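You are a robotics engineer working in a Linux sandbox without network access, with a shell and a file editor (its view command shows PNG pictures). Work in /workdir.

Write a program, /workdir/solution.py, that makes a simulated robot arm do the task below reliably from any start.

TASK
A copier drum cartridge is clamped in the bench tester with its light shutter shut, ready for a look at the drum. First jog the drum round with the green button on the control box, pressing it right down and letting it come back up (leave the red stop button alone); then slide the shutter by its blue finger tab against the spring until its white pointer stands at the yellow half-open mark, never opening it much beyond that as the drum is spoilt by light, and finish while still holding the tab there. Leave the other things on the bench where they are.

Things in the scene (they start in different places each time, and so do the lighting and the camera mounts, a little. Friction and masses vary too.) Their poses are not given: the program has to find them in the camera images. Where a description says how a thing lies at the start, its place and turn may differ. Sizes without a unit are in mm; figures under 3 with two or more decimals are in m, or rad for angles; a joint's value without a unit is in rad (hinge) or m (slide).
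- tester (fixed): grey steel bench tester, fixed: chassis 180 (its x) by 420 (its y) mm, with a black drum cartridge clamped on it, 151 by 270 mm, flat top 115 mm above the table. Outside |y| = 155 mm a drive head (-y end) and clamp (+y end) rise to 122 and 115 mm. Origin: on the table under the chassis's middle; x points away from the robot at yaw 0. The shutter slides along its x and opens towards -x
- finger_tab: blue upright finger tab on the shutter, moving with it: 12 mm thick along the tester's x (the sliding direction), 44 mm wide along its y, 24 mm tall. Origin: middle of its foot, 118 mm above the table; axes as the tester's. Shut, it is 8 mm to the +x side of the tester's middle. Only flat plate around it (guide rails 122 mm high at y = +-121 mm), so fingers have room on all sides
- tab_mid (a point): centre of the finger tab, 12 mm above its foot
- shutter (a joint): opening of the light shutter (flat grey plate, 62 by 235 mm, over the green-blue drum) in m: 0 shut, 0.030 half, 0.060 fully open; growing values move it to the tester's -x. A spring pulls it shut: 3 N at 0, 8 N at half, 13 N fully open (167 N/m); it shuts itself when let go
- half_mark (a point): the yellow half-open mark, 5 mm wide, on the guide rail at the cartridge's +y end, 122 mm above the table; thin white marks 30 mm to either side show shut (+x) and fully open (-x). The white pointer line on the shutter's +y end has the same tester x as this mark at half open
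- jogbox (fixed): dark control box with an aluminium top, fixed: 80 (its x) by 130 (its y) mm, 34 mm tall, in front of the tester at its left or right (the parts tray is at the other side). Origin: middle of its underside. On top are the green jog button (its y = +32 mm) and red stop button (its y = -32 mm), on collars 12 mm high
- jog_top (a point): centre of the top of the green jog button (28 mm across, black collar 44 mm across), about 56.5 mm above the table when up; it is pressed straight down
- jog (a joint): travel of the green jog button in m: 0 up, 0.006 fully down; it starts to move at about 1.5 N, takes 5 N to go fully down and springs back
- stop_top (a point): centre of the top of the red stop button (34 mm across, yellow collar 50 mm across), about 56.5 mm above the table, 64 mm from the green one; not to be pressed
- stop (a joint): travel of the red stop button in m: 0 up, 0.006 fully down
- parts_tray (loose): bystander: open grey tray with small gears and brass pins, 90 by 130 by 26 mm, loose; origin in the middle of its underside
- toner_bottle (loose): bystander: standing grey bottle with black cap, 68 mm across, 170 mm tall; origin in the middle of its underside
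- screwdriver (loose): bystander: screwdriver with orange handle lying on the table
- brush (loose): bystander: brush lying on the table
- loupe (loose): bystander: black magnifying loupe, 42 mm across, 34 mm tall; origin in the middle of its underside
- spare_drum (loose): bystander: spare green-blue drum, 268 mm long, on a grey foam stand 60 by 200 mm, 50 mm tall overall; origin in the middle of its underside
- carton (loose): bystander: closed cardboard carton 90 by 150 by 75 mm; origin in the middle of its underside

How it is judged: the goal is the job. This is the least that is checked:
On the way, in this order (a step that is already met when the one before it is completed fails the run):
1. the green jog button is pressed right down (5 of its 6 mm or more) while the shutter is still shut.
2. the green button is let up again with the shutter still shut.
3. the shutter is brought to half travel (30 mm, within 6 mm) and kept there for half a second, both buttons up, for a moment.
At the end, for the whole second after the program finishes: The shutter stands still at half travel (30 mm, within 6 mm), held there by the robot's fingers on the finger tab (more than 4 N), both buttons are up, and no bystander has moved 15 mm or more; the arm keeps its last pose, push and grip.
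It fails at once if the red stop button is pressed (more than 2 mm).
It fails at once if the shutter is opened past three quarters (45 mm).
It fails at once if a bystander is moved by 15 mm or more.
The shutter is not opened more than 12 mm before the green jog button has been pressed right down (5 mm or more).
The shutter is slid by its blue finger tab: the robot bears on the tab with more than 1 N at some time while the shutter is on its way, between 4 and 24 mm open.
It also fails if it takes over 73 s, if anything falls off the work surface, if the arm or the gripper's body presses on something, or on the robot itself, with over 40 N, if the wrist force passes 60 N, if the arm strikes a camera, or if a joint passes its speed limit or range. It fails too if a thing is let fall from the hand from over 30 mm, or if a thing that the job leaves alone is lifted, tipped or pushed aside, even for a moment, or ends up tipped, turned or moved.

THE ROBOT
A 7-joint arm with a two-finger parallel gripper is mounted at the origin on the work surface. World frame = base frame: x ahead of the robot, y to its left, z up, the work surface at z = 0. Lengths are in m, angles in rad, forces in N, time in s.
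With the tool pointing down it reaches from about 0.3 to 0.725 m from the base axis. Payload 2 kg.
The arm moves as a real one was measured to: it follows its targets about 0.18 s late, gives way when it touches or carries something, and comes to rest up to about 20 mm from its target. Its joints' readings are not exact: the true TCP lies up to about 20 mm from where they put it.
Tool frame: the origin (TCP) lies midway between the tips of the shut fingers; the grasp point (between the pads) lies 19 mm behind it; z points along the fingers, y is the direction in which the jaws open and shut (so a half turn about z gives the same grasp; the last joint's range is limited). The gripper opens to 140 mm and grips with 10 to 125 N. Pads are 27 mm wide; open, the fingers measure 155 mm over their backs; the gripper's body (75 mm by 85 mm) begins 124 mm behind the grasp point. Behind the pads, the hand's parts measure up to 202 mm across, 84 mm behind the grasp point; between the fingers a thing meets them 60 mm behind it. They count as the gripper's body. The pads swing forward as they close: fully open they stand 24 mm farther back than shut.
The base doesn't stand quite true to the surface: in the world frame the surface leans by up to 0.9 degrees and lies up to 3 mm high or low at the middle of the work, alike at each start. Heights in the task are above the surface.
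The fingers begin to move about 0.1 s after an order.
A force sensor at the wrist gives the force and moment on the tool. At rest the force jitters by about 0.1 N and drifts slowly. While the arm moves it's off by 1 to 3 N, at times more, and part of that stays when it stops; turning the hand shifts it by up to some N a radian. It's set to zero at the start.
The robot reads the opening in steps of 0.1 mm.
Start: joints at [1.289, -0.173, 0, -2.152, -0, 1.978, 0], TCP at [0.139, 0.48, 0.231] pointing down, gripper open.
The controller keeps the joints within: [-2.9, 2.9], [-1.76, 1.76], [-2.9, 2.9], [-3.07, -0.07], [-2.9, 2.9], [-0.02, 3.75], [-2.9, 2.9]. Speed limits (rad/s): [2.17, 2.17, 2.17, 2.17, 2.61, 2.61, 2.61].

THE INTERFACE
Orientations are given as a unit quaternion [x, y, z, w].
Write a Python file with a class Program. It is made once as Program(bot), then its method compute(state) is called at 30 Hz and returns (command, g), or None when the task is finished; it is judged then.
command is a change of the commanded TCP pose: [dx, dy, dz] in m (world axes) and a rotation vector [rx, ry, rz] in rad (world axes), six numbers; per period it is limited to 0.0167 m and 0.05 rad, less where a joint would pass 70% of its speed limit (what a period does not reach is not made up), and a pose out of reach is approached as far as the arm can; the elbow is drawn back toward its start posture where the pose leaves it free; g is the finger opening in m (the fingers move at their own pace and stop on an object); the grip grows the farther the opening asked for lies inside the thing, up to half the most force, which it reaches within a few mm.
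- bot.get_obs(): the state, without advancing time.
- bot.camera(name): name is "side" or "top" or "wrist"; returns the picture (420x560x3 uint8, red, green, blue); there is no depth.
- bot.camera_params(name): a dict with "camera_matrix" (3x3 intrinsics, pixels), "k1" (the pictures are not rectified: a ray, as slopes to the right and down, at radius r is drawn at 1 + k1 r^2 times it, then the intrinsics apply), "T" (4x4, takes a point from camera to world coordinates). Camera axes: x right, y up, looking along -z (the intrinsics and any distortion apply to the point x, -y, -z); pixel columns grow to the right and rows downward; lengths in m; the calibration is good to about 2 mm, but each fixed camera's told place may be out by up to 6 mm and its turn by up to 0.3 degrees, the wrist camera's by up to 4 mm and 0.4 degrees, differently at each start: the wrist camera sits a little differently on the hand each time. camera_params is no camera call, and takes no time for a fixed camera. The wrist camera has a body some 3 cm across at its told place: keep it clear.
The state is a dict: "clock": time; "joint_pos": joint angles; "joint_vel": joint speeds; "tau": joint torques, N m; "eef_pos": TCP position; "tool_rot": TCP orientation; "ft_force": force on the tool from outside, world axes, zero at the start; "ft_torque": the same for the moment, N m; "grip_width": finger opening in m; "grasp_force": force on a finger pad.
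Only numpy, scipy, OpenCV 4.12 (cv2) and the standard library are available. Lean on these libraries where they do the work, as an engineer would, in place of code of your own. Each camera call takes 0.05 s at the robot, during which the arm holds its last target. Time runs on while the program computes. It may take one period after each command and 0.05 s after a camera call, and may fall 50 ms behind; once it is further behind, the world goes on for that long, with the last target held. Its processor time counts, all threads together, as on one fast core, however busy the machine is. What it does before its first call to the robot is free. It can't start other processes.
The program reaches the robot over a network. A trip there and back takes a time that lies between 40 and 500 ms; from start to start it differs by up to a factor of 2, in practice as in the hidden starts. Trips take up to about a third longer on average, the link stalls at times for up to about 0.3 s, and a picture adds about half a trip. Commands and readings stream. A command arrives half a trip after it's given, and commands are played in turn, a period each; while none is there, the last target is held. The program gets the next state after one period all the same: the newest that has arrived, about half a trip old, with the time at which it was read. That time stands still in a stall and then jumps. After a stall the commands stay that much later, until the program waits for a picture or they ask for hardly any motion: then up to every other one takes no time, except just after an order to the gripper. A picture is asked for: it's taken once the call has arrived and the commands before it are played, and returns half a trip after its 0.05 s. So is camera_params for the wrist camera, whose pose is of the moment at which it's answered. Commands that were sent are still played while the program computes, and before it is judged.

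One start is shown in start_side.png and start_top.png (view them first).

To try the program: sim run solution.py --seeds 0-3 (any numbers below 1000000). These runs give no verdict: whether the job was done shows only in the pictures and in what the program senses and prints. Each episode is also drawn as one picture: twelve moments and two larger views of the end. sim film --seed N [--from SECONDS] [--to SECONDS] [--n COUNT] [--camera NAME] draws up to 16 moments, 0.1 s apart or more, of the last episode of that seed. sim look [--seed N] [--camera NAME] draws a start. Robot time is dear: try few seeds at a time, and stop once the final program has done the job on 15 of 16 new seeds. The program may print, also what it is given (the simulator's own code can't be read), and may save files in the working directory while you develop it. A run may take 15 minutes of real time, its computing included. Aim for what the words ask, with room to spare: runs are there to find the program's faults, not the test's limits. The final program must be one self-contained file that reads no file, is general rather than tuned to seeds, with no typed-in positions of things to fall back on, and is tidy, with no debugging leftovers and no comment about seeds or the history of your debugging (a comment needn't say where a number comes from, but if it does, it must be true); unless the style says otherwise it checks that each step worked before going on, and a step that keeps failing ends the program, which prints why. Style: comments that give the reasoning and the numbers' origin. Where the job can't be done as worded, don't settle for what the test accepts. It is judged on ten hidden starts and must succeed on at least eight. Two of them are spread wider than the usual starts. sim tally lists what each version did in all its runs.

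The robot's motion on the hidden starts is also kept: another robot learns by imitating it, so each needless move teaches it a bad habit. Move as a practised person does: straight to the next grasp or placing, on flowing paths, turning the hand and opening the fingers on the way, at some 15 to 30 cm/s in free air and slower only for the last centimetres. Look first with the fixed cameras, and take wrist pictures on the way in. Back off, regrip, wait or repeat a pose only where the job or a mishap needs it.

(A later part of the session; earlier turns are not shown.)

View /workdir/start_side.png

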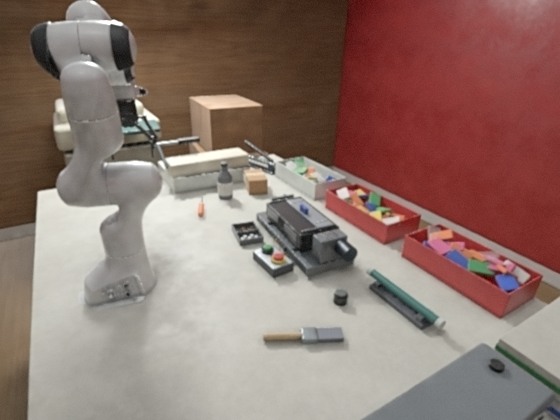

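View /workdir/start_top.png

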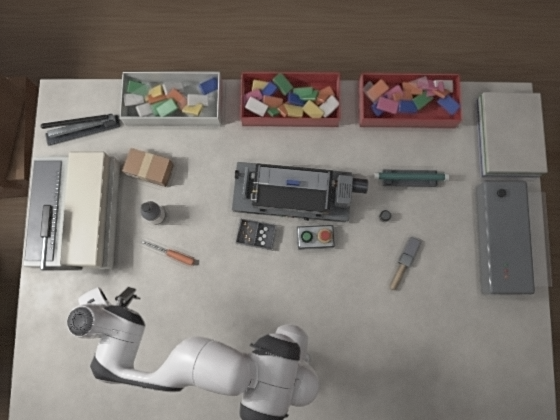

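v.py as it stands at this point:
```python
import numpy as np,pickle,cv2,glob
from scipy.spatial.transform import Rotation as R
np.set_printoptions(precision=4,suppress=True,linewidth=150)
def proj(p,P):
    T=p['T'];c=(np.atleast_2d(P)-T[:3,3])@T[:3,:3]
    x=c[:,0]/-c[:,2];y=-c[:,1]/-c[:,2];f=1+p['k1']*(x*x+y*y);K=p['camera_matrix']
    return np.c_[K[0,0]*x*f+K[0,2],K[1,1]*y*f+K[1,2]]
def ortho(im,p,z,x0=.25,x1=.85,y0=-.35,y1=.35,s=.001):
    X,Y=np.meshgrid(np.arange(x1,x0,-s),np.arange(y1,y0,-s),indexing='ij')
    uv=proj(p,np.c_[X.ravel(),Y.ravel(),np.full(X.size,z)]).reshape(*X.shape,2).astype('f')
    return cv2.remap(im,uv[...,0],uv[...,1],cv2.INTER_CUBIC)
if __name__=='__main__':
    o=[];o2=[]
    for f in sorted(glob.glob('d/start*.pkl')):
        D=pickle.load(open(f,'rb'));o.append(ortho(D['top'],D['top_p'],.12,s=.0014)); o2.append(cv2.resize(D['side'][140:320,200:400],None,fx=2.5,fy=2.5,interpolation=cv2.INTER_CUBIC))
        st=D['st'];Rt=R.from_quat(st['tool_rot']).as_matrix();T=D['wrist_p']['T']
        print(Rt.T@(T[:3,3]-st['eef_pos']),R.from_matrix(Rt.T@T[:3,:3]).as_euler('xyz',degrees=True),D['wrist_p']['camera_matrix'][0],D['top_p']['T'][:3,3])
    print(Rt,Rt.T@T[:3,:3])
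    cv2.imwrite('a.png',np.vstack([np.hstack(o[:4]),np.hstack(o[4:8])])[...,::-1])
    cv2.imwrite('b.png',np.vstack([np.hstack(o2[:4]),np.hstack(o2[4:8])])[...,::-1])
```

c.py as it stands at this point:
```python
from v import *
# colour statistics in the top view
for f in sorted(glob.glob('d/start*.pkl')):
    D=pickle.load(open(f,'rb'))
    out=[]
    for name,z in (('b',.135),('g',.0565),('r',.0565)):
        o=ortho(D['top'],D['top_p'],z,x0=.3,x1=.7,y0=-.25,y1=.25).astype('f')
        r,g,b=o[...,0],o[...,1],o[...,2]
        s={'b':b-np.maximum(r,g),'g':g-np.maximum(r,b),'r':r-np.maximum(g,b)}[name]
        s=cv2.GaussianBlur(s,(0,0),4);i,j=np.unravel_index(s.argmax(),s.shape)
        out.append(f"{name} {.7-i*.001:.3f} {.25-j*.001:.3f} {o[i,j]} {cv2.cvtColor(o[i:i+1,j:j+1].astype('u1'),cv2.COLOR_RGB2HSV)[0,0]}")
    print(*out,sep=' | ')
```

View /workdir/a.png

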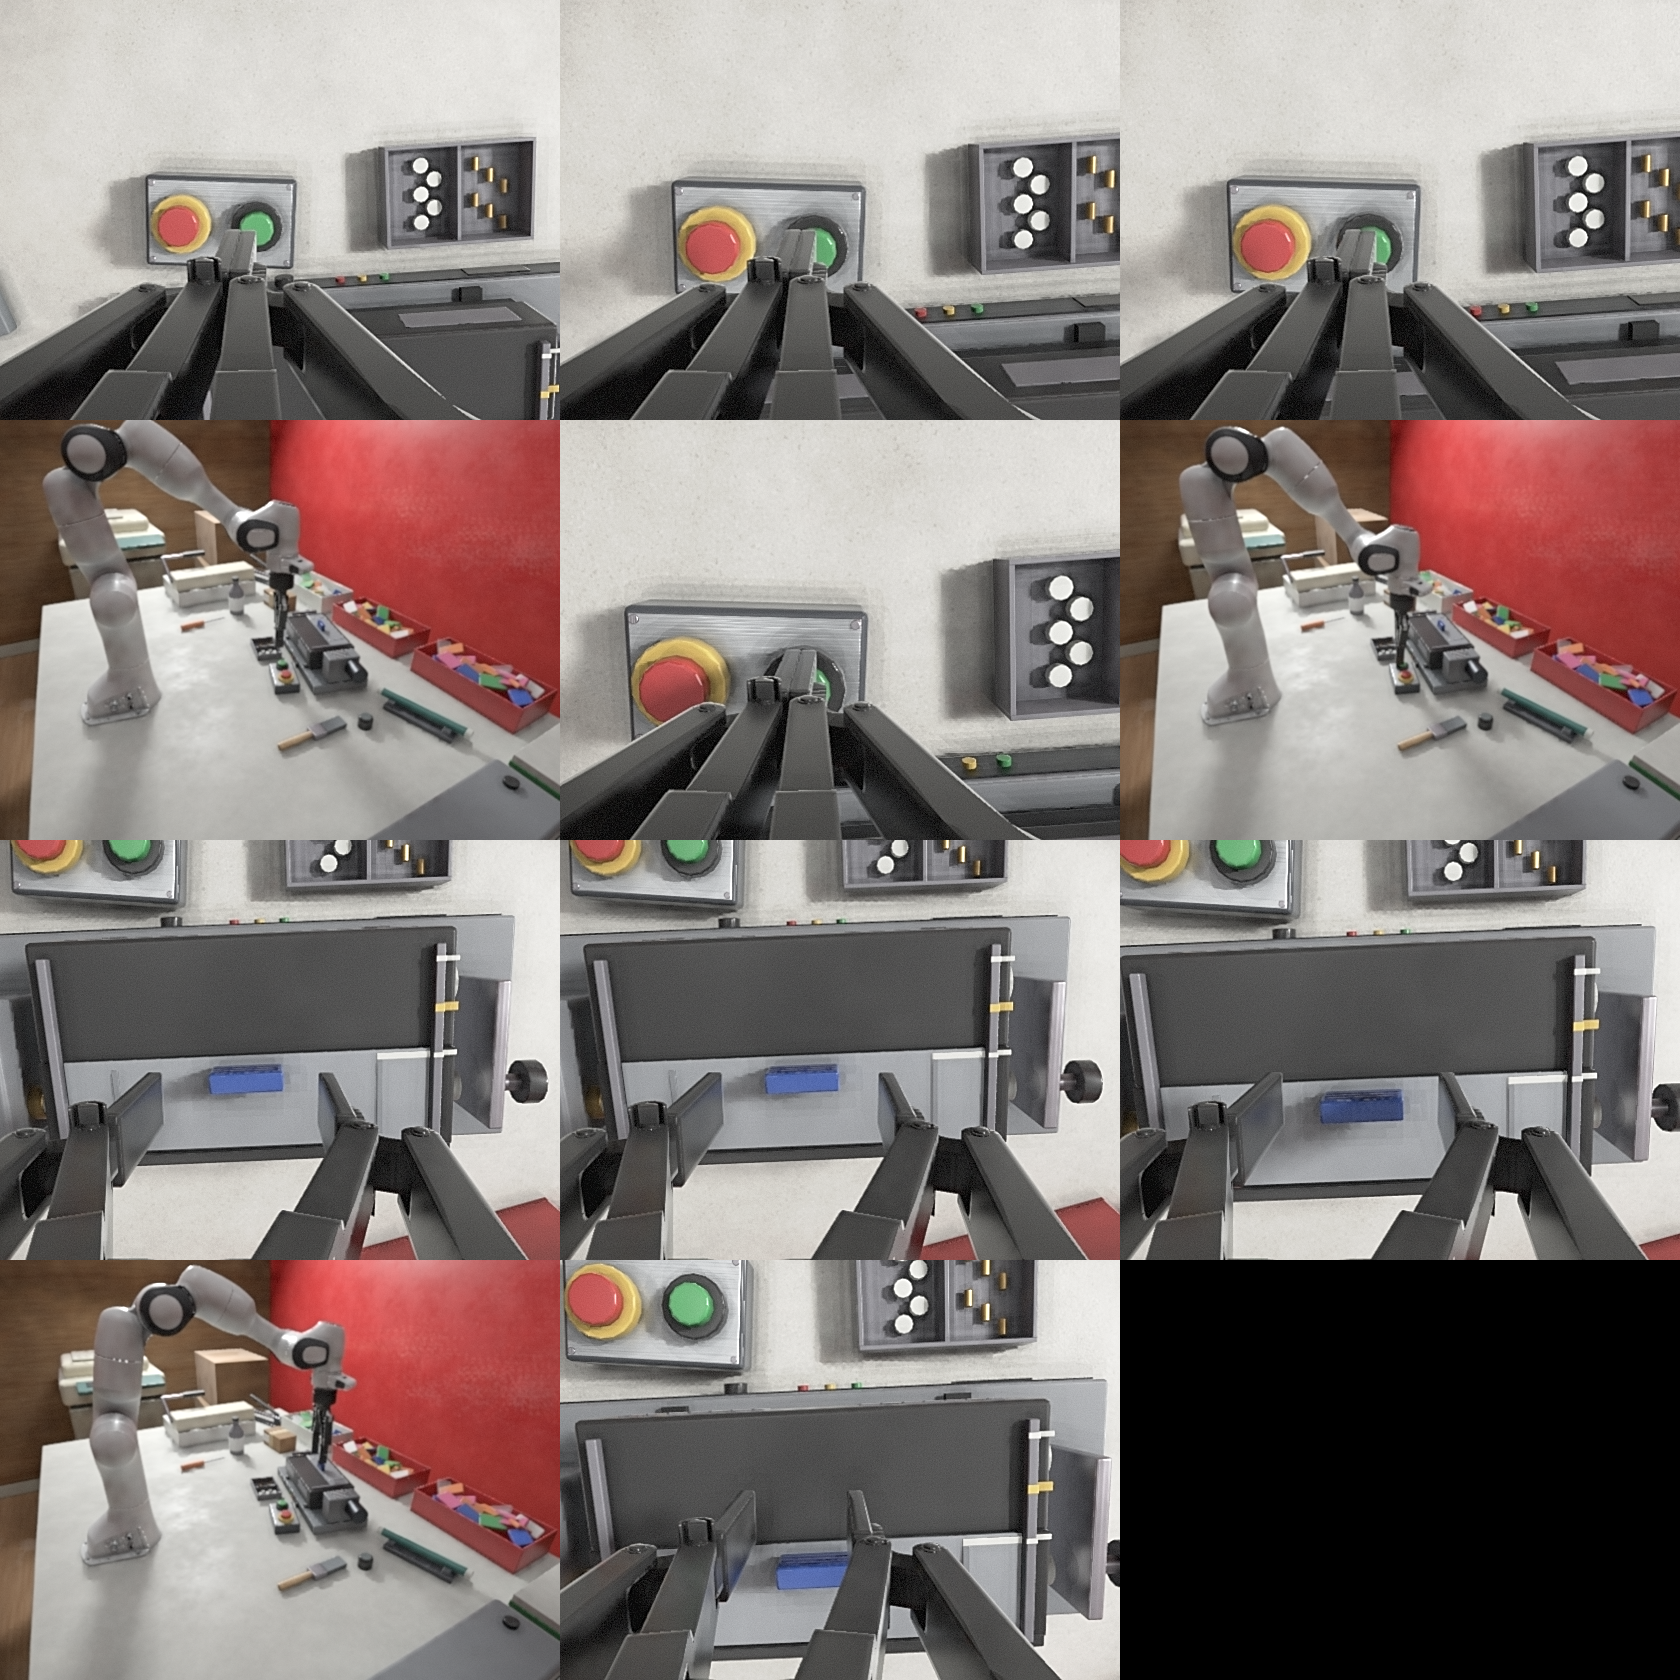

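```bash
cd /workdir; cat > m.py <<'E'
from v import *
from scipy.optimize import least_squares
def blobs(im,lo,hi,amin=30):
    h=cv2.cvtColor(cv2.GaussianBlur(im,(0,0),.8),cv2.COLOR_RGB2HSV); m=cv2.inRange(h,lo,hi)
    n,l,s,c=cv2.connectedComponentsWithStats(m); return [(s[i,4],c[i],np.median(h[l==i],0)) for i in range(1,n) if s[i,4]>amin]
def back(p,uv,z):
    x=cv2.undistortPoints(np.array(uv,float).reshape(1,1,2),p['camera_matrix'],np.array([p['k1'],0,0,0]))[0,0]
    d=p['T'][:3,:3]@[x[0],-x[1],-1];o=p['T'][:3,3];return o+d*(z-o[2])/d[2]
O=[]
for f in ('d/p1_00.pkl','d/p1_01.pkl'):
    log,pics=pickle.load(open(f,'rb'));W=[p for p in pics if p[0]=='wrist']
    zs=[(s[0]['eef_pos'][2],s[0]['ft_force'][2]) for s in log]; print('bottom',min(zs))
    for w in W[:1]:
        print('g',blobs(w[1],(50,70,40),(85,255,255)));print('r',blobs(w[1],(0,90,40),(8,255,255))+blobs(w[1],(172,90,40),(180,255,255)))
    obs=[]
    for w in W[4:]:
        b=max(blobs(w[1],(100,90,30),(130,255,255)),key=lambda b:b[0]); y=[y for y in blobs(w[1],(17,70,80),(35,255,255)) if y[1][0]>400 and y[1][1]>120]
        print(b,y); obs.append((w[2],b[1],y[0][1]))
    for k,n in ((1,3),(2,4)):
        r=least_squares(lambda X:np.concatenate([proj(o[0],X)[0]-o[k] for o in obs[:n]]),[.6,0,.12]);print(r.x,r.fun)
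    for w,o in zip(W[4:7],obs):
        for dz in (0,.005):
            t=back(o[0],o[1],.13+dz);m=back(o[0],o[2],.122+dz);print(dz,t,m,np.linalg.norm((t-m)[:2]))
    t=back(obs[0][0],obs[0][1],.13)
    O.append(ortho(W[4][1],W[4][2],.122,t[0]-.11,t[0]+.06,t[1]-.16,t[1]+.16,.0002))
cv2.imwrite('a.png',np.vstack([o[:850,:1600] for o in O])[...,::-1])
E
python3 m.py
```

View /workdir/a.png

```text
bottom (np.float64(0.05500005103439577), np.float64(13.621007325749488))
g [(np.int32(753), array([240.9788, 219.9429]), array([ 65.,  97., 148.]))]
r [(np.int32(1216), array([163.7574, 220.5806]), array([  0., 141., 174.]))]
(np.int32(1488), array([222.1391, 239.1492]), array([113., 135., 147.])) [(np.int32(219), array([418.7763, 155.1507]), array([ 23.,  95., 205.]))]
(np.int32(1445), array([223.636 , 238.2768]), array([113., 136., 152.])) [(np.int32(220), array([419.4   , 154.7864]), array([ 23.,  94., 206.]))]
(np.int32(1846), array([219.0385, 265.1273]), array([114., 125.,  98.])) [(np.int32(256), array([439.2031, 170.8086]), array([ 23.,  94., 214.]))]
(np.int32(2301), array([218.2103, 311.5689]), array([113., 135., 154.])) [(np.int32(261), array([442.7241, 215.2031]), array([ 23.,  96., 210.]))]
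[ 0.6988 -0.0425  0.1248] [-0.307   0.0738  0.3221 -0.0501 -0.0113 -0.0214]
[0.6505 0.0853 0.1212] [ 0.3341 -0.3393  0.6024 -0.41   -0.1502  0.3411 -0.6853  0.3395]
0 [ 0.6973 -0.0416  0.13  ] [0.6507 0.0848 0.122 ] 0.13480281817088766
0.005 [ 0.6959 -0.041   0.135 ] [0.6501 0.0833 0.127 ] 0.13246432350566356
0 [ 0.6974 -0.042   0.13  ] [0.6507 0.0847 0.122 ] 0.1350437028006186
0.005 [ 0.696  -0.0414  0.135 ] [0.6502 0.0831 0.127 ] 0.1327185039489737
0 [ 0.6972 -0.0417  0.13  ] [0.6503 0.0851 0.122 ] 0.13526426145375067
0.005 [ 0.6957 -0.0411  0.135 ] [0.6497 0.0833 0.127 ] 0.13263667181635083
bottom (np.float64(0.05483191978451325), np.float64(18.799868619692052))
g [(np.int32(723), array([258.6625, 225.5118]), array([ 65.,  96., 179.]))]
r [(np.int32(1274), array([177.8422, 226.0157]), array([  0., 139., 200.])), (np.int32(36), array([339.3889, 280.3889]), array([  1. , 108.5, 113. ]))]
(np.int32(1615), array([245.569 , 240.8824]), array([112., 130., 173.])) [(np.int32(218), array([446.9358, 166.1193]), array([ 22.,  95., 216.]))]
(np.int32(1592), array([241.4202, 240.517 ]), array([112., 129., 171.])) [(np.int32(214), array([441.1729, 166.5935]), array([ 22. ,  95.5, 212.5]))]
(np.int32(1849), array([241.603 , 268.9876]), array([113., 117., 110.])) [(np.int32(258), array([466.1512, 184.7907]), array([ 22. ,  95. , 220.5]))]
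(np.int32(1968), array([250.5391, 312.3486]), array([113., 125., 169.])) [(np.int32(260), array([480.1423, 227.1269]), array([ 22.,  96., 221.]))]
[ 0.6227 -0.0823  0.1288] [-0.0098  0.1587  0.864   0.1299 -0.76   -0.2601]
[0.6149 0.0525 0.1247] [ 0.1952 -0.4328  1.0603 -0.6662 -0.6206  0.4338 -0.495   0.5652]
0 [ 0.6223 -0.0821  0.13  ] [0.6158 0.0532 0.122 ] 0.13550549206008053
0.005 [ 0.621  -0.0814  0.135 ] [0.6146 0.0516 0.127 ] 0.1331569297116532
0 [ 0.6222 -0.0826  0.13  ] [0.6157 0.0526 0.122 ] 0.13543284413640216
0.005 [ 0.6209 -0.0818  0.135 ] [0.6146 0.0511 0.127 ] 0.13310398549964553
0 [ 0.6226 -0.0817  0.13  ] [0.6154 0.0539 0.122 ] 0.1358261630314687
0.005 [ 0.6213 -0.0809  0.135 ] [0.6142 0.0521 0.127 ] 0.13319690744176518
```

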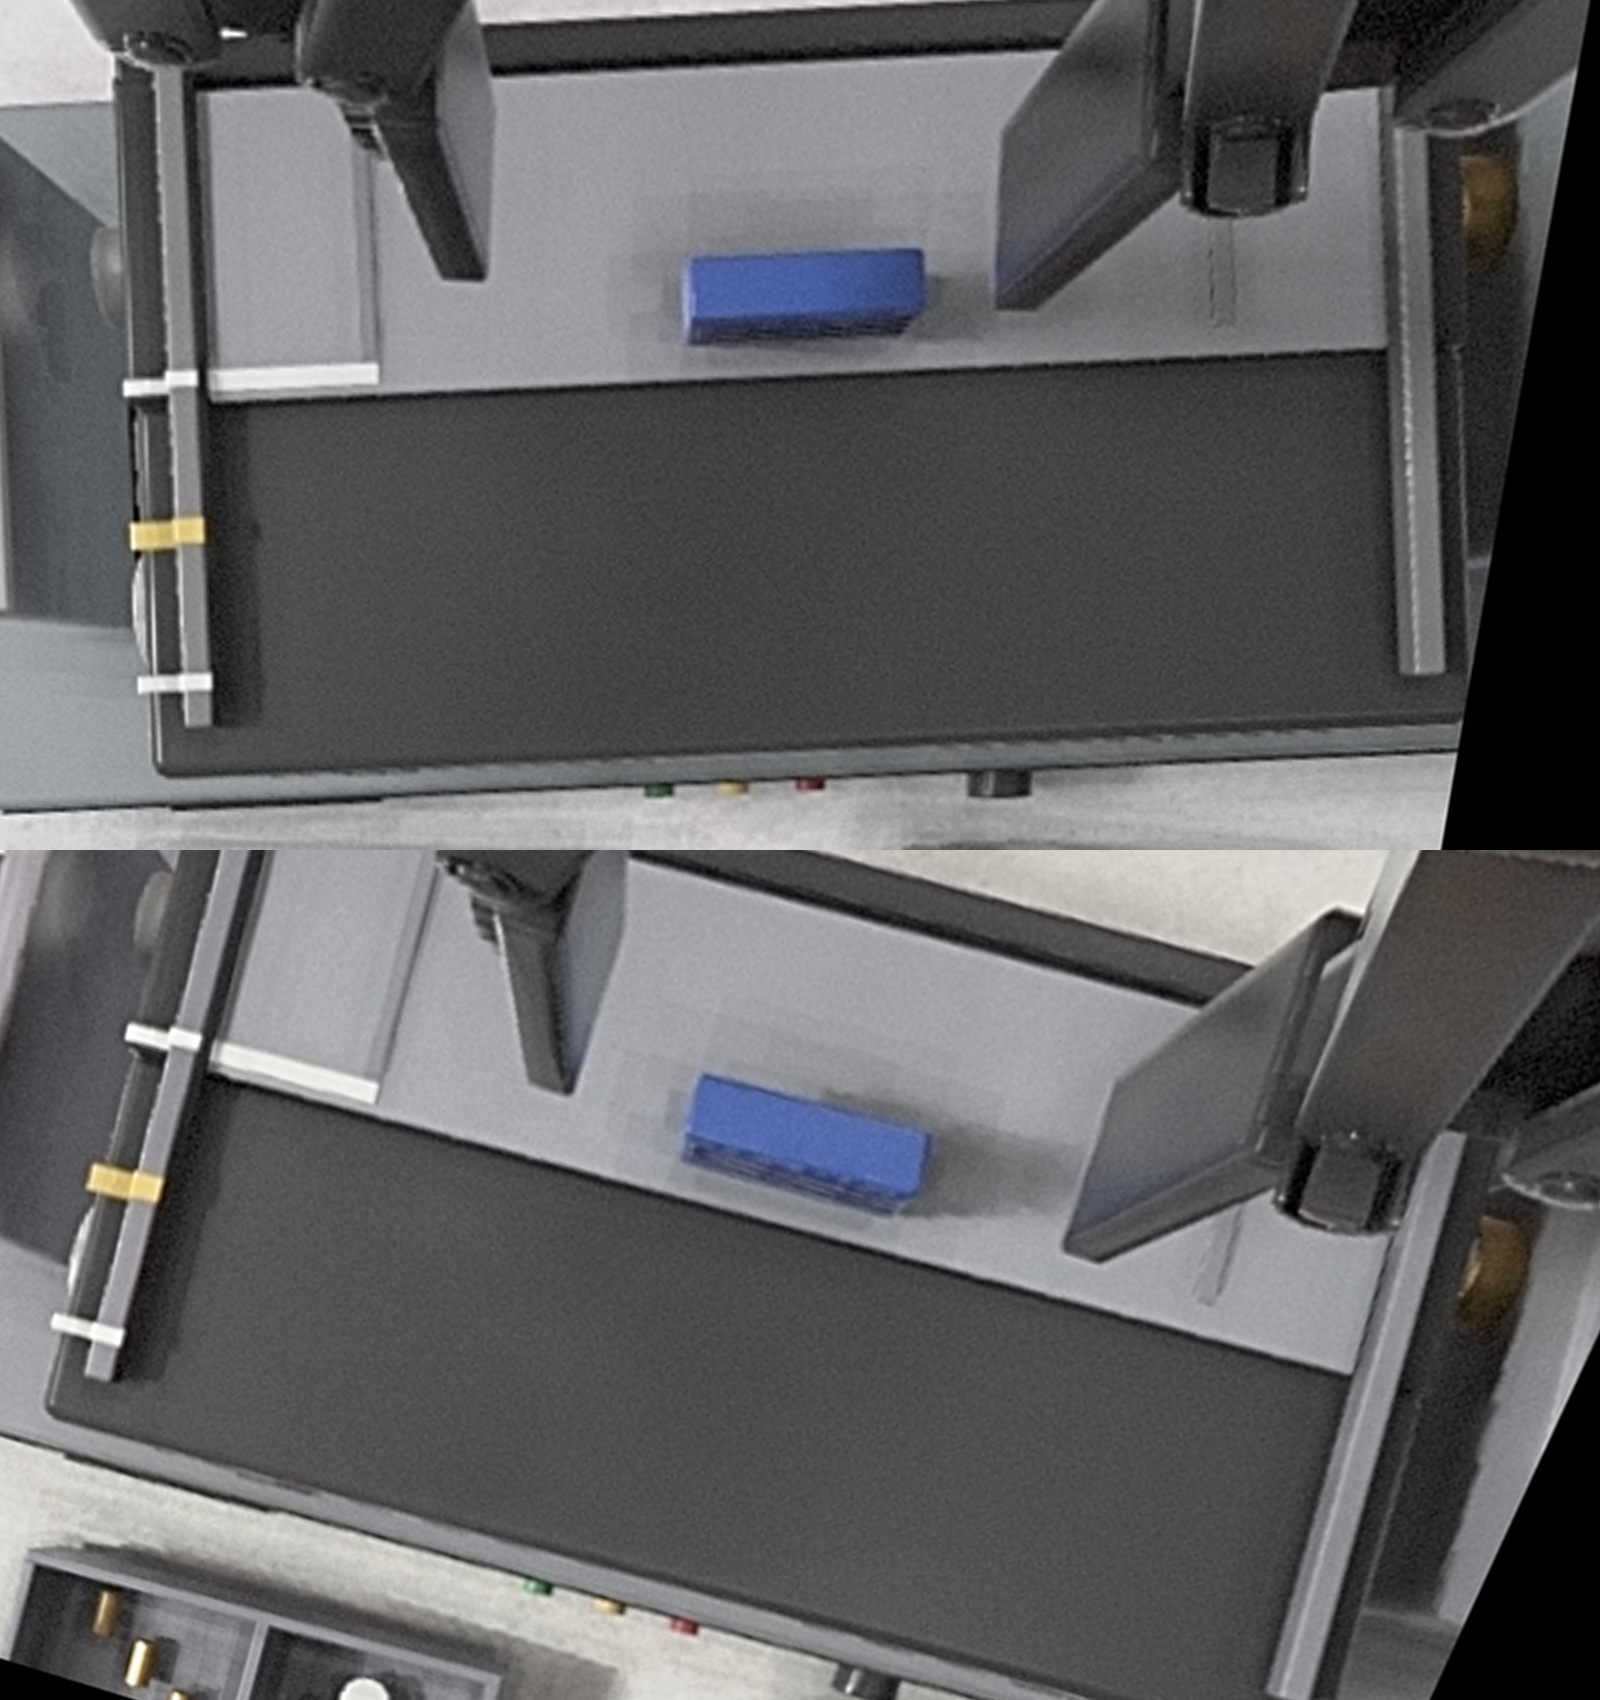

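```bash
cd /workdir; cat > solution.py <<'E'
"""Jog the copier drum with the green button, then hold its shutter half open.

The top camera gives the rough layout. The joint readings may misplace the hand
by 20 mm, so the button and the tab are each located once more by the wrist
camera on the way in: that camera's pose comes from the same readings, and the
error cancels. The hand points down throughout, with its jaws along the tester's
y. That way it is slim beside the cartridge, needs no turn between the two jobs,
and its camera sees the pointer and the marks while the tab is held by its ends.

Units are m, rad, N and s. "Given" means given in the task description.
"""
from collections import deque
from itertools import product

import cv2
import numpy as np
from scipy.interpolate import BPoly
from scipy.ndimage import uniform_filter1d, white_tophat
from scipy.optimize import minimize_scalar
from scipy.spatial.transform import Rotation

DT = 1 / 30
UP = np.array([0.0, 0.0, 1.0])
TRIES = 3

# Given sizes and heights above the table.
BUTTON_TOP, COLLAR_TOP = 0.0565, 0.046
BUTTON_MID = (BUTTON_TOP + COLLAR_TOP) / 2
BUTTON_SPACING, BUTTON_TRAVEL = 0.064, 0.006
TAB_FOOT, TAB_MID, TAB_WIDTH = 0.118, 0.130, 0.044
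MARK_HEIGHT, HALF_OPEN = 0.122, 0.030
# Middle of the yellow mark from the shut tab, in the tester's x and y. Measured
# in wrist pictures, with the guide rails (given at y = +-121 mm) as the ruler.
MARK_FROM_TAB = np.array([-0.040, 0.126])

# OpenCV HSV ranges, set wide around the colours seen in the cameras.
GREEN = [((48, 40, 30), (82, 255, 255))]
RED = [((0, 70, 40), (8, 255, 255)), ((172, 70, 40), (180, 255, 255))]
BLUE = [((103, 62, 25), (125, 255, 255))]
YELLOW = [((15, 50, 70), (35, 255, 255))]

FREE_SPEED, NEAR_SPEED, TOUCH_SPEED, CREEP_SPEED = 0.28, 0.16, 0.04, 0.008
ACCELERATION = 0.6
# The button bottoms out at 5 N (given); the sensor may be 3 N off in motion.
PRESSED_FORCE = 8.5
# The arm was measured to give way by about 1.2 mm per N when pushing down.
PRESS_GIVE = 0.012
SLIDE_GIVE = 0.008
# Open, the jaws leave 16 mm at each end of the tab. Asking for 8 mm inside it
# gives the full grip, whose friction far exceeds the spring's 8 N.
JAWS_OPEN, JAWS_GRIP = TAB_WIDTH + 0.032, TAB_WIDTH - 0.008
# The fingertips cover the top 15 of the tab's 24 mm and stay off the plate.
TIP_CLEARANCE = 0.009
# Half the yellow mark's width (given): the pointer's middle is then on the mark.
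POINTER_TOLERANCE = 0.0025


class StepFailed(Exception):
    """A step did not work; the message says why."""


def turned(yaw, x, y, z=0.0):
    """World vector for (x, y, z) in a frame turned by yaw about the vertical."""
    return Rotation.from_euler("z", yaw).apply([x, y, z])


def heading(vector):
    return np.arctan2(vector[1], vector[0])


def pose_matrix(state):
    pose = np.eye(4)
    pose[:3, :3] = Rotation.from_quat(state["tool_rot"]).as_matrix()
    pose[:3, 3] = state["eef_pos"]
    return pose


# ---------------------------------------------------------------- seeing

class View:
    """A picture with the calibration and pose of the camera that took it."""

    def __init__(self, image, params, pose):
        self.image = image
        self.hsv = cv2.cvtColor(cv2.GaussianBlur(image, (0, 0), 0.7), cv2.COLOR_RGB2HSV)
        self.matrix = np.asarray(params["camera_matrix"], float)
        self.distortion = np.array([params["k1"], 0.0, 0.0, 0.0])
        self.axes = pose[:3, :3] @ np.diag([1.0, -1.0, -1.0])  # OpenCV's convention
        self.eye = pose[:3, 3]

    def on_plane(self, pixel, height):
        """The point at this height that is drawn at this pixel."""
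        slopes = cv2.undistortPoints(np.array([[pixel]], float), self.matrix, self.distortion)
        ray = self.axes @ np.append(slopes[0, 0], 1.0)
        return self.eye + ray * (height - self.eye[2]) / ray[2]

    def plan_view(self, origin, yaw, xs, ys):
        """Resample a level patch: rows follow xs and columns ys of a turned frame."""
        grid = (origin + xs[:, None, None] * turned(yaw, 1, 0)
                + ys[None, :, None] * turned(yaw, 0, 1))
        local = (grid - self.eye) @ self.axes
        slopes = local[..., :2] / local[..., 2:]
        slopes *= 1 + self.distortion[0] * (slopes ** 2).sum(axis=2, keepdims=True)
        pixels = slopes * np.diag(self.matrix)[:2] + self.matrix[:2, 2]
        return cv2.remap(self.image, pixels.astype(np.float32), None, cv2.INTER_LINEAR,
                         borderMode=cv2.BORDER_REPLICATE)

    def blobs(self, colour, height, area_range):
        """Centre pixels of the patches of a colour with a fitting area (mm^2).

        Convex hulls are used, so a highlight or a dark groove shifts nothing.
        """
        mask = np.bitwise_or.reduce([cv2.inRange(self.hsv, *limits) for limits in colour])
        mask = cv2.morphologyEx(mask, cv2.MORPH_OPEN, np.ones((2, 2), np.uint8), anchor=(0, 0))
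        outlines, _ = cv2.findContours(mask, cv2.RETR_EXTERNAL, cv2.CHAIN_APPROX_SIMPLE)
        mm_per_pixel = 1000 * (self.eye[2] - height) / self.matrix[0, 0]
        found = []
        for outline in outlines:
            moments = cv2.moments(cv2.convexHull(outline))
            if area_range[0] < moments["m00"] * mm_per_pixel ** 2 < area_range[1]:
                found.append(np.array([moments["m10"], moments["m01"]]) / moments["m00"])
        return found

    def blob_near(self, colour, point, area_range, radius, name):
        """The pixel of the patch of a colour nearest to where a thing should be."""
        pixels = self.blobs(colour, point[2], area_range)
        misses = [np.linalg.norm(self.on_plane(p, point[2]) - point) for p in pixels]
        if not misses or min(misses) > radius:
            raise StepFailed(f"the {name} is not in the wrist picture")
        return pixels[int(np.argmin(misses))]

    def pair(self, pixels, heights, spacing):
        """Two points of known heights and level spacing, as the arm's readings see them.

        The readings and the table's lean shift both heights alike. That shift is
        the one at which the two rays are the known distance apart.
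        """
        def points(shift):
            return [self.on_plane(p, h + shift) for p, h in zip(pixels, heights)]

        def misfit(shift):
            first, second = points(shift)
            return (np.linalg.norm((first - second)[:2]) - spacing) ** 2

        shift = minimize_scalar(misfit, bounds=(-0.05, 0.05), method="bounded").x
        if abs(shift) > 0.035:  # readings 20 mm, lean 7 mm and camera 4 mm at most
            raise StepFailed("the things in the wrist picture are not of the right size")
        return points(shift)


def find_layout(view):
    """Rough green button, red button, tab and tester yaw from the top camera.

    The bins hold blocks of the same colours, so single patches prove nothing.
    Wanted is the trio that fits together: green and red 64 mm apart, with the
    tab beyond them, and no other strong colour around the tab.
    """
    def candidates(colour, height, area_range):
        points = [view.on_plane(p, height) for p in view.blobs(colour, height, area_range)]
        return [p for p in points if p[0] > 0 and np.hypot(*p[:2]) < 0.85]

    def colourful_share(point):
        steps = np.arange(-0.07, 0.07, 0.004)
        hsv = cv2.cvtColor(view.plan_view(point, 0.0, steps, steps), cv2.COLOR_RGB2HSV)
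        return np.mean((hsv[..., 1] > 80) & (hsv[..., 2] > 70))

    tabs = [t for t in candidates(BLUE, TAB_MID, (120, 1600)) if colourful_share(t) < 0.12]
    trios = []
    for green, red, tab in product(candidates(GREEN, BUTTON_MID, (150, 1500)),
                                   candidates(RED, BUTTON_MID, (250, 2000)), tabs):
        box_yaw = heading(green - red) - np.pi / 2
        ahead, aside, _ = turned(-box_yaw, *(tab - (green + red) / 2))
        misfit = abs(np.linalg.norm(green - red) - BUTTON_SPACING)
        # Half the chassis and half the box put the tab at least 0.14 m ahead.
        if misfit < 0.012 and 0.10 < ahead < 0.30 and abs(aside) < 0.25:
            trios.append((misfit, green, red, tab, box_yaw))
    if not trios:
        raise StepFailed("the two buttons and the blue tab are not in the top picture")
    _, green, red, tab, box_yaw = min(trios, key=lambda trio: trio[0])

    # The tester's edges all run along its x or y, so four times their direction
    # is one and the same angle. The box, roughly parallel, picks the quadrant.
    patch = view.plan_view(tab, box_yaw, np.arange(-0.09, 0.07, 0.002),
                           np.arange(-0.13, 0.13, 0.002))
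    grey = cv2.GaussianBlur(patch.mean(axis=2), (0, 0), 1.5)
    along_x, along_y = np.gradient(grey)
    edges = along_x + 1j * along_y
    yaw = box_yaw + np.angle(np.sum(edges ** 4 / (np.abs(edges) ** 2 + 1e-6))) / 4
    return green, red, tab, yaw


def find_button(view, green, red):
    """Top of the green button; the red one gives the scale and so the height."""
    pixels = [view.blob_near(GREEN, green, (250, 1300), 0.05, "green button"),
              view.blob_near(RED, red, (450, 1800), 0.05, "red button")]
    green, _ = view.pair(pixels, [BUTTON_MID] * 2, BUTTON_SPACING)
    return green + (BUTTON_TOP - BUTTON_MID) * UP


def find_tab(view, tab, yaw):
    """Middle of the shut tab, the yellow mark, and the tester's yaw."""
    mark = tab + turned(yaw, *MARK_FROM_TAB, MARK_HEIGHT - TAB_MID)
    pixels = [view.blob_near(BLUE, tab, (300, 1500), 0.04, "blue tab"),
              view.blob_near(YELLOW, mark, (25, 200), 0.04, "yellow mark")]
    tab, mark = view.pair(pixels, [TAB_MID, MARK_HEIGHT], np.linalg.norm(MARK_FROM_TAB))
    return tab, mark, heading(mark - tab) - heading(MARK_FROM_TAB)


def read_opening(view, mark, yaw):
    """The shutter's opening, from where the white pointer stands by the yellow mark."""
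    mark = view.on_plane(view.blob_near(YELLOW, mark, (25, 200), 0.02, "yellow mark"), mark[2])
    # The pointer was seen to run from 9 to 42 mm inboard of the mark's middle, on
    # the plate. It is the one thin bright line across a strip taken there.
    step = 0.00025
    xs = np.arange(-0.016, 0.036, step)
    strip = view.plan_view(mark + (TAB_FOOT - MARK_HEIGHT) * UP, yaw, xs,
                           np.arange(-0.030, -0.014, 0.001))
    ridge = white_tophat(strip.min(axis=2).mean(axis=1), size=round(0.007 / step))
    near_peak = np.abs(xs - xs[ridge.argmax()]) < 0.004
    line = near_peak & (ridge > ridge.max() / 2)
    if ridge.max() < 12:  # grey levels; the noise left in the strip's mean is about 2
        raise StepFailed("the white pointer is not in the wrist picture")
    return HALF_OPEN - xs[line].mean()


# ---------------------------------------------------------------- moving

def timed_path(controls, speed, slow_length=0.0):
    """One point per period along a Bezier curve, starting and ending at rest.

    The last slow_length of the way is covered at TOUCH_SPEED.
    """
    curve = BPoly(np.array(controls)[:, None, :], [0, 1])(np.linspace(0, 1, 300))
    along = np.append(0, np.cumsum(np.linalg.norm(np.diff(curve, axis=0), axis=1)))
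    done = (along[1:] + along[:-1]) / 2
    left = along[-1] - done
    speeds = np.minimum.reduce([
        np.full_like(done, speed),
        np.sqrt(2 * ACCELERATION * np.minimum(done, left)),
        np.sqrt(TOUCH_SPEED ** 2 + 2 * ACCELERATION * np.maximum(left - slow_length, 0))])
    times = np.append(0, np.cumsum(np.diff(along) / np.maximum(speeds, 1e-6)))
    # A running mean over five periods rounds off the corners of the speed profile.
    ticks = np.arange(-DT, times[-1] + 3 * DT, DT)
    points = np.column_stack([np.interp(ticks, times, axis) for axis in curve.T])
    return uniform_filter1d(points, 5, axis=0, mode="nearest")


class Program:
    """The job is a generator that sets the aim and the jaws, and yields each period."""

    def __init__(self, bot):
        self.bot = bot
        self.state = bot.get_obs()
        self.aim = np.array(self.state["eef_pos"], float)  # where the TCP should be
        self.trim = np.zeros(3)  # added to the aim against the arm's friction and sag
        self.turn = Rotation.from_quat(self.state["tool_rot"])
        self.jaws = self.state["grip_width"]
        self.sent_turn = self.turn
        # Targets of the last 1.2 s: the slowest trip, a stall and the arm's lag.
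        self.sent = deque([self.aim.copy()], maxlen=round(1.2 / DT))
        self.job = self.run()

    def compute(self, state):
        self.state = state
        try:
            next(self.job)
        except StopIteration:
            return None
        except StepFailed as reason:
            print(f"Stopped: {reason}.")
            return None
        target = self.aim + self.trim
        command = np.append(target - self.sent[-1],
                            (self.turn * self.sent_turn.inv()).as_rotvec())
        self.sent.append(target)
        self.sent_turn = self.turn
        return command, self.jaws

    @property
    def tcp(self):
        return np.asarray(self.state["eef_pos"])

    @property
    def force(self):
        return np.asarray(self.state["ft_force"])

    def follow(self, controls, speed, slow_length=0.0, yaw=None):
        """Move the aim along a curve that starts at it, turning the hand on the way."""
        points = timed_path([self.aim, *controls], speed, slow_length)
        start, swing = self.turn, np.zeros(3)
        if yaw is not None:
            swing = (Rotation.from_euler("xz", [np.pi, yaw]) * start.inv()).as_rotvec()
        for count, self.aim in enumerate(points, 1):
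            share = (1 - np.cos(np.pi * count / len(points))) / 2
            self.turn = Rotation.from_rotvec(share * swing) * start
            yield

    def update_trim(self):
        """Learn how far beside its targets the arm runs, and aim off by that much.

        Comparing with the nearest recent target leaves the varying delay out of
        it. The 0.5 s time constant is about that delay, so the trim stays calm.
        """
        errors = np.array(self.sent) - self.tcp
        error = errors[np.linalg.norm(errors, axis=1).argmin()]
        self.trim += (np.clip(error, -0.02, 0.02) - self.trim) * DT / 0.5

    def wait(self, seconds):
        for _ in range(round(seconds / DT)):
            yield

    def wrist_view(self, settle=0.3):
        """A wrist picture, once the arm (0.18 s late, given) has caught up."""
        yield from self.wait(settle)
        image = self.bot.camera("wrist")
        self.state = self.bot.get_obs()
        return View(image, self.wrist_params, pose_matrix(self.state) @ self.wrist_mount)

    def attempt(self, step, *args):
        """Run a step, again if it fails; one that keeps failing ends the program."""
        for count in range(1, TRIES + 1):
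            try:
                return (yield from step(*args))
            except StepFailed as reason:
                if count == TRIES:
                    raise StepFailed(f"{reason}, after {TRIES} tries") from None
                print(f"Trying again: {reason}.")

    # ------------------------------------------------------------ the job

    def run(self):
        # The mount is asked for once, at rest, which saves a trip at each picture.
        self.wrist_params = self.bot.camera_params("wrist")
        self.wrist_mount = (np.linalg.inv(pose_matrix(self.bot.get_obs()))
                            @ self.wrist_params["T"])
        green, red, tab, yaw = yield from self.attempt(self.survey)
        button = yield from self.attempt(self.press_button, green, red, yaw)
        # The top camera and the readings differ at the tab much as at the button.
        tab = tab + button - (green + (BUTTON_TOP - BUTTON_MID) * UP)
        opening = yield from self.attempt(self.open_shutter, tab, yaw)
        print(f"Drum jogged; holding the shutter {opening * 1000:.1f} mm open.")

    def survey(self):
        yield
        params = self.bot.camera_params("top")
        return find_layout(View(self.bot.camera("top"), params, np.asarray(params["T"])))

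    def press_button(self, green, red, yaw):
        """Press the green button right down with the shut fingers; return its top."""
        # Seen from 130 mm up and a little short of it, the fingers hide neither
        # button. The way there keeps above the 170 mm toner bottle.
        lookout = green + turned(yaw, 0.010, 0.035, 0.135)
        self.jaws = 0.0
        height = max(self.aim[2], lookout[2])
        leave = np.append(self.aim[:2] + 0.3 * (lookout - self.aim)[:2], height + 0.01)
        arrive = np.append(self.aim[:2] + 0.9 * (lookout - self.aim)[:2], height)
        if self.aim[2] < lookout[2] - 0.01:  # after a failed press: straight up first
            leave[:2] = self.aim[:2]
        yield from self.follow([leave, arrive, lookout], FREE_SPEED, yaw=yaw)
        button = find_button((yield from self.wrist_view()), green, red)

        # One stroke that is in line well above the button and ends where the force
        # should be about 10 N. Ending it there keeps the delay from adding force.
        free = self.force[2]
        bottom = button - (BUTTON_TRAVEL + PRESS_GIVE) * UP
        controls = [button + 0.10 * UP, button + 0.08 * UP, button + 0.04 * UP, bottom]
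        for _ in self.follow(controls, NEAR_SPEED, slow_length=0.028):
            if self.force[2] - free > PRESSED_FORCE:
                break
            if self.tcp[2] > button[2] + 0.008:
                self.update_trim()
            yield
        while self.force[2] - free < PRESSED_FORCE:
            if self.aim[2] < bottom[2] - 0.025:
                raise StepFailed("the fingers did not meet the green button")
            self.aim = self.aim - CREEP_SPEED * DT * UP
            yield

        # Within 10 mm of the middle of the 28 mm button the tips bear squarely on it.
        miss = self.tcp + BUTTON_TRAVEL * UP - button
        if np.linalg.norm(miss[:2]) > 0.010 or abs(miss[2]) > 0.012:
            raise StepFailed("the fingers came down beside the green button")
        return button + miss[2] * UP

    def open_shutter(self, tab, yaw):
        """Take hold of the tab and bring the pointer to the mark; return the opening."""
        mark, yaw = yield from self.grasp_tab(tab, yaw)
        return (yield from self.slide_to_mark(mark, yaw))

    def grasp_tab(self, tab, yaw):
        """Go over to the tab and grip it by its ends; return the mark and the yaw."""
        if self.jaws > 0:  # after a failed try: ease the shutter shut, then let go
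            yield from self.follow([np.append(tab[:2], self.aim[2])], TOUCH_SPEED)
            self.jaws = JAWS_OPEN
            yield from self.wait(0.4)
        # One arc, straight up at first so as to clear the cartridge. The jaws open
        # only above the tab's height, far from the red button.
        lookout = tab + 0.045 * UP
        rise = np.append(self.aim[:2], lookout[2] + 0.010)
        for _ in self.follow([rise, rise + 0.3 * (lookout - rise) + 0.005 * UP, lookout],
                             FREE_SPEED):
            if self.aim[2] > tab[2] + 0.015:
                self.jaws = JAWS_OPEN
            yield
        view = yield from self.wrist_view()
        free = self.force[2]
        seen, mark, yaw = find_tab(view, tab, yaw)

        grip = seen + (TAB_FOOT + TIP_CLEARANCE - TAB_MID) * UP
        for _ in self.follow([grip + 0.035 * UP, grip + 0.025 * UP, grip], NEAR_SPEED,
                             slow_length=0.010, yaw=yaw):
            self.update_trim()
            yield
        for _ in self.wait(3.0):
            miss = self.tcp - grip
            if np.linalg.norm(miss[:2]) < 0.007 and abs(miss[2]) < 0.004:
                break
            if self.force[2] - free > 8.0:
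                raise StepFailed("the fingers struck something on the way down to the tab")
            self.update_trim()
            yield
        else:
            raise StepFailed("the hand did not reach the tab")

        self.jaws = JAWS_GRIP
        for _ in self.wait(2.0):
            if self.holds_tab():
                return mark, yaw
            yield
        raise StepFailed("the fingers did not close on the tab")

    def holds_tab(self):
        return (self.state["grasp_force"] > 10.0
                and abs(self.state["grip_width"] - TAB_WIDTH) < 0.005)

    def slide_to_mark(self, mark, yaw):
        way = turned(yaw, -1, 0)
        stroke = HALF_OPEN + SLIDE_GIVE
        for _ in range(5):
            yield from self.follow([self.aim + stroke * way], TOUCH_SPEED)
            opening = read_opening((yield from self.wrist_view(settle=0.6)), mark, yaw)
            if not self.holds_tab():
                raise StepFailed("the tab slipped from the fingers")
            if abs(opening - HALF_OPEN) < POINTER_TOLERANCE:
                return opening
            stroke = np.clip(HALF_OPEN - opening, -0.010, 0.010)
        raise StepFailed("the pointer does not settle at the yellow mark")
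E
sed -i 's/^        mask = cv2.morphologyEx.*$//' solution.py
python3 - <<'E'
s=open('/workdir/solution.py').read().replace("for limits in colour])\n\n","for limits in colour])\n");open('/workdir/solution.py','w').write(s)
E
cat > wrap.py <<'E'

# ---- development wrapper
import pickle, glob, time
np.set_printoptions(precision=1,suppress=True,linewidth=160)
_P=Program; _pics=[]; _log=[]; _ev=[]
def _spy(name):
    f=globals()[name]
    def g(view,*a):
        _pics.append((name,view.image,dict(camera_matrix=view.matrix,k1=view.distortion[0],T=np.vstack([np.c_[view.axes@np.diag([1,-1,-1]),view.eye],[0,0,0,1]])),_me.state,len(_log),a))
        r=f(view,*a); _ev.append((name,r))
        print('%5.1f'%_me.state['clock'],name,[np.round(np.array(x)*1000,1) for x in (r if isinstance(r,tuple) else (r,))],'tcp',_me.tcp*1000,'F',_me.force)
        return r
    globals()[name]=g
for _n in ('find_layout','find_button','find_tab','read_opening'): _spy(_n)
class Program(_P):
    def compute(s,st):
        global _me; _me=s
        if not hasattr(s,'extra'):
            r=_P.compute(s,st)
            if r is not None:
                _log.append((st,s.sent[-1].copy(),s.turn.as_quat(),s.jaws,s.aim.copy())); return r
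            s.extra=0; print('end',s.state['clock'])
        s.extra+=1; s.state=st
        if s.extra<36:
            _log.append((st,s.sent[-1].copy(),s.turn.as_quat(),s.jaws,s.aim.copy())); return np.zeros(6),s.jaws
        t=[e for e in _ev if e[0]=='find_tab']
        if t:
            try: read_opening(View(s.bot.camera('wrist'),s.wrist_params,pose_matrix(st)@s.wrist_mount),*t[-1][1][1:])
            except StepFailed as e: print(e)
        n='d/r_%03d.pkl'%len(glob.glob('d/r_*')); print(n,'grip',st['grip_width'],st['grasp_force'])
        pickle.dump((_log,_pics,_ev),open(n,'wb'))
E
cat > t.py <<'E'
import pickle,glob,time,numpy as np
from solution import *
np.set_printoptions(precision=4,suppress=True,linewidth=150)
for f in sorted(glob.glob('d/start*.pkl')):
    D=pickle.load(open(f,'rb'));t=time.time();r=find_layout(View(D['top'],D['top_p'],D['top_p']['T']));print(*r[:3],np.degrees(r[3]),np.degrees(heading(r[0]-r[1]))-90,time.time()-t)
for f in ('d/p1_00.pkl','d/p1_01.pkl'):
    log,pics=pickle.load(open(f,'rb'));V=[View(p[1],p[2],p[2]['T']) for p in pics if p[0]!='side']
    g,r,tab,yaw=find_layout(V[0]);print(find_button(V[1],g,r),np.degrees(yaw))
    for v in V[5:8]:
        t,m,y=find_tab(v,tab,yaw);print(t,m,np.degrees(y),read_opening(v,m,y))
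E
python3 t.py
```

```text
[0.4638 0.0553 0.0513] [ 0.447  -0.0063  0.0513] [0.6417 0.047  0.13  ] -20.4162409876828 -15.282420293247228 0.004791736602783203
[0.4791 0.0304 0.0513] [ 0.5052 -0.028   0.0513] [0.5939 0.1739 0.13  ] 24.63397951133628 24.066247147717874 0.002962350845336914
[ 0.5259 -0.101   0.0513] [ 0.5225 -0.1654  0.0513] [ 0.6879 -0.028   0.13  ] 4.062421286078164 -3.040571406636573 0.002457141876220703
[ 0.4367 -0.1128  0.0513] [ 0.4158 -0.1754  0.0513] [ 0.6117 -0.0758  0.13  ] -13.267216914418807 -18.415145712184753 0.0029311180114746094
[ 0.4885 -0.0962  0.0513] [ 0.4881 -0.1627  0.0513] [ 0.6424 -0.0211  0.13  ] 3.4431929232023495 -0.324247396560466 0.0024971961975097656
[0.4418 0.1788 0.0513] [0.4397 0.1155 0.0513] [0.5985 0.0416 0.13  ] -0.2886792507675886 -1.8693781355182324 0.002703428268432617
[0.4608 0.2529 0.0513] [0.453  0.1903 0.0513] [0.6298 0.1251 0.13  ] 0.4904977387271464 -7.033195512508172 0.002431154251098633
[ 0.5149 -0.014   0.0513] [ 0.5313 -0.0783  0.0513] [0.6693 0.0765 0.13  ] 7.419728478288234 14.33474357595334 0.0029175281524658203
[ 0.5313 -0.114   0.0629] 4.062421286078164
[ 0.6953 -0.0406  0.1348] [0.6501 0.0836 0.1268] 2.3793316521118673 -0.0007500000000000423
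[ 0.6952 -0.041   0.1352] [0.6502 0.0832 0.1272] 2.304150789144871 -0.0006250000000000422
[ 0.6948 -0.0406  0.1344] [0.6497 0.0837 0.1264] 2.337113614687614 -0.0007500000000000423
[ 0.443  -0.1158  0.0727] -13.267216914418807
[ 0.62   -0.0808  0.1365] [0.6143 0.0513 0.1285] -15.12602066946432 -0.0007500000000000423
[ 0.6199 -0.0814  0.1368] [0.6143 0.0507 0.1288] -15.183763759973584 -0.0007500000000000423
[ 0.6196 -0.0805  0.1362] [0.6138 0.0516 0.1282] -15.09501144706058 -0.0008750000000000424
```

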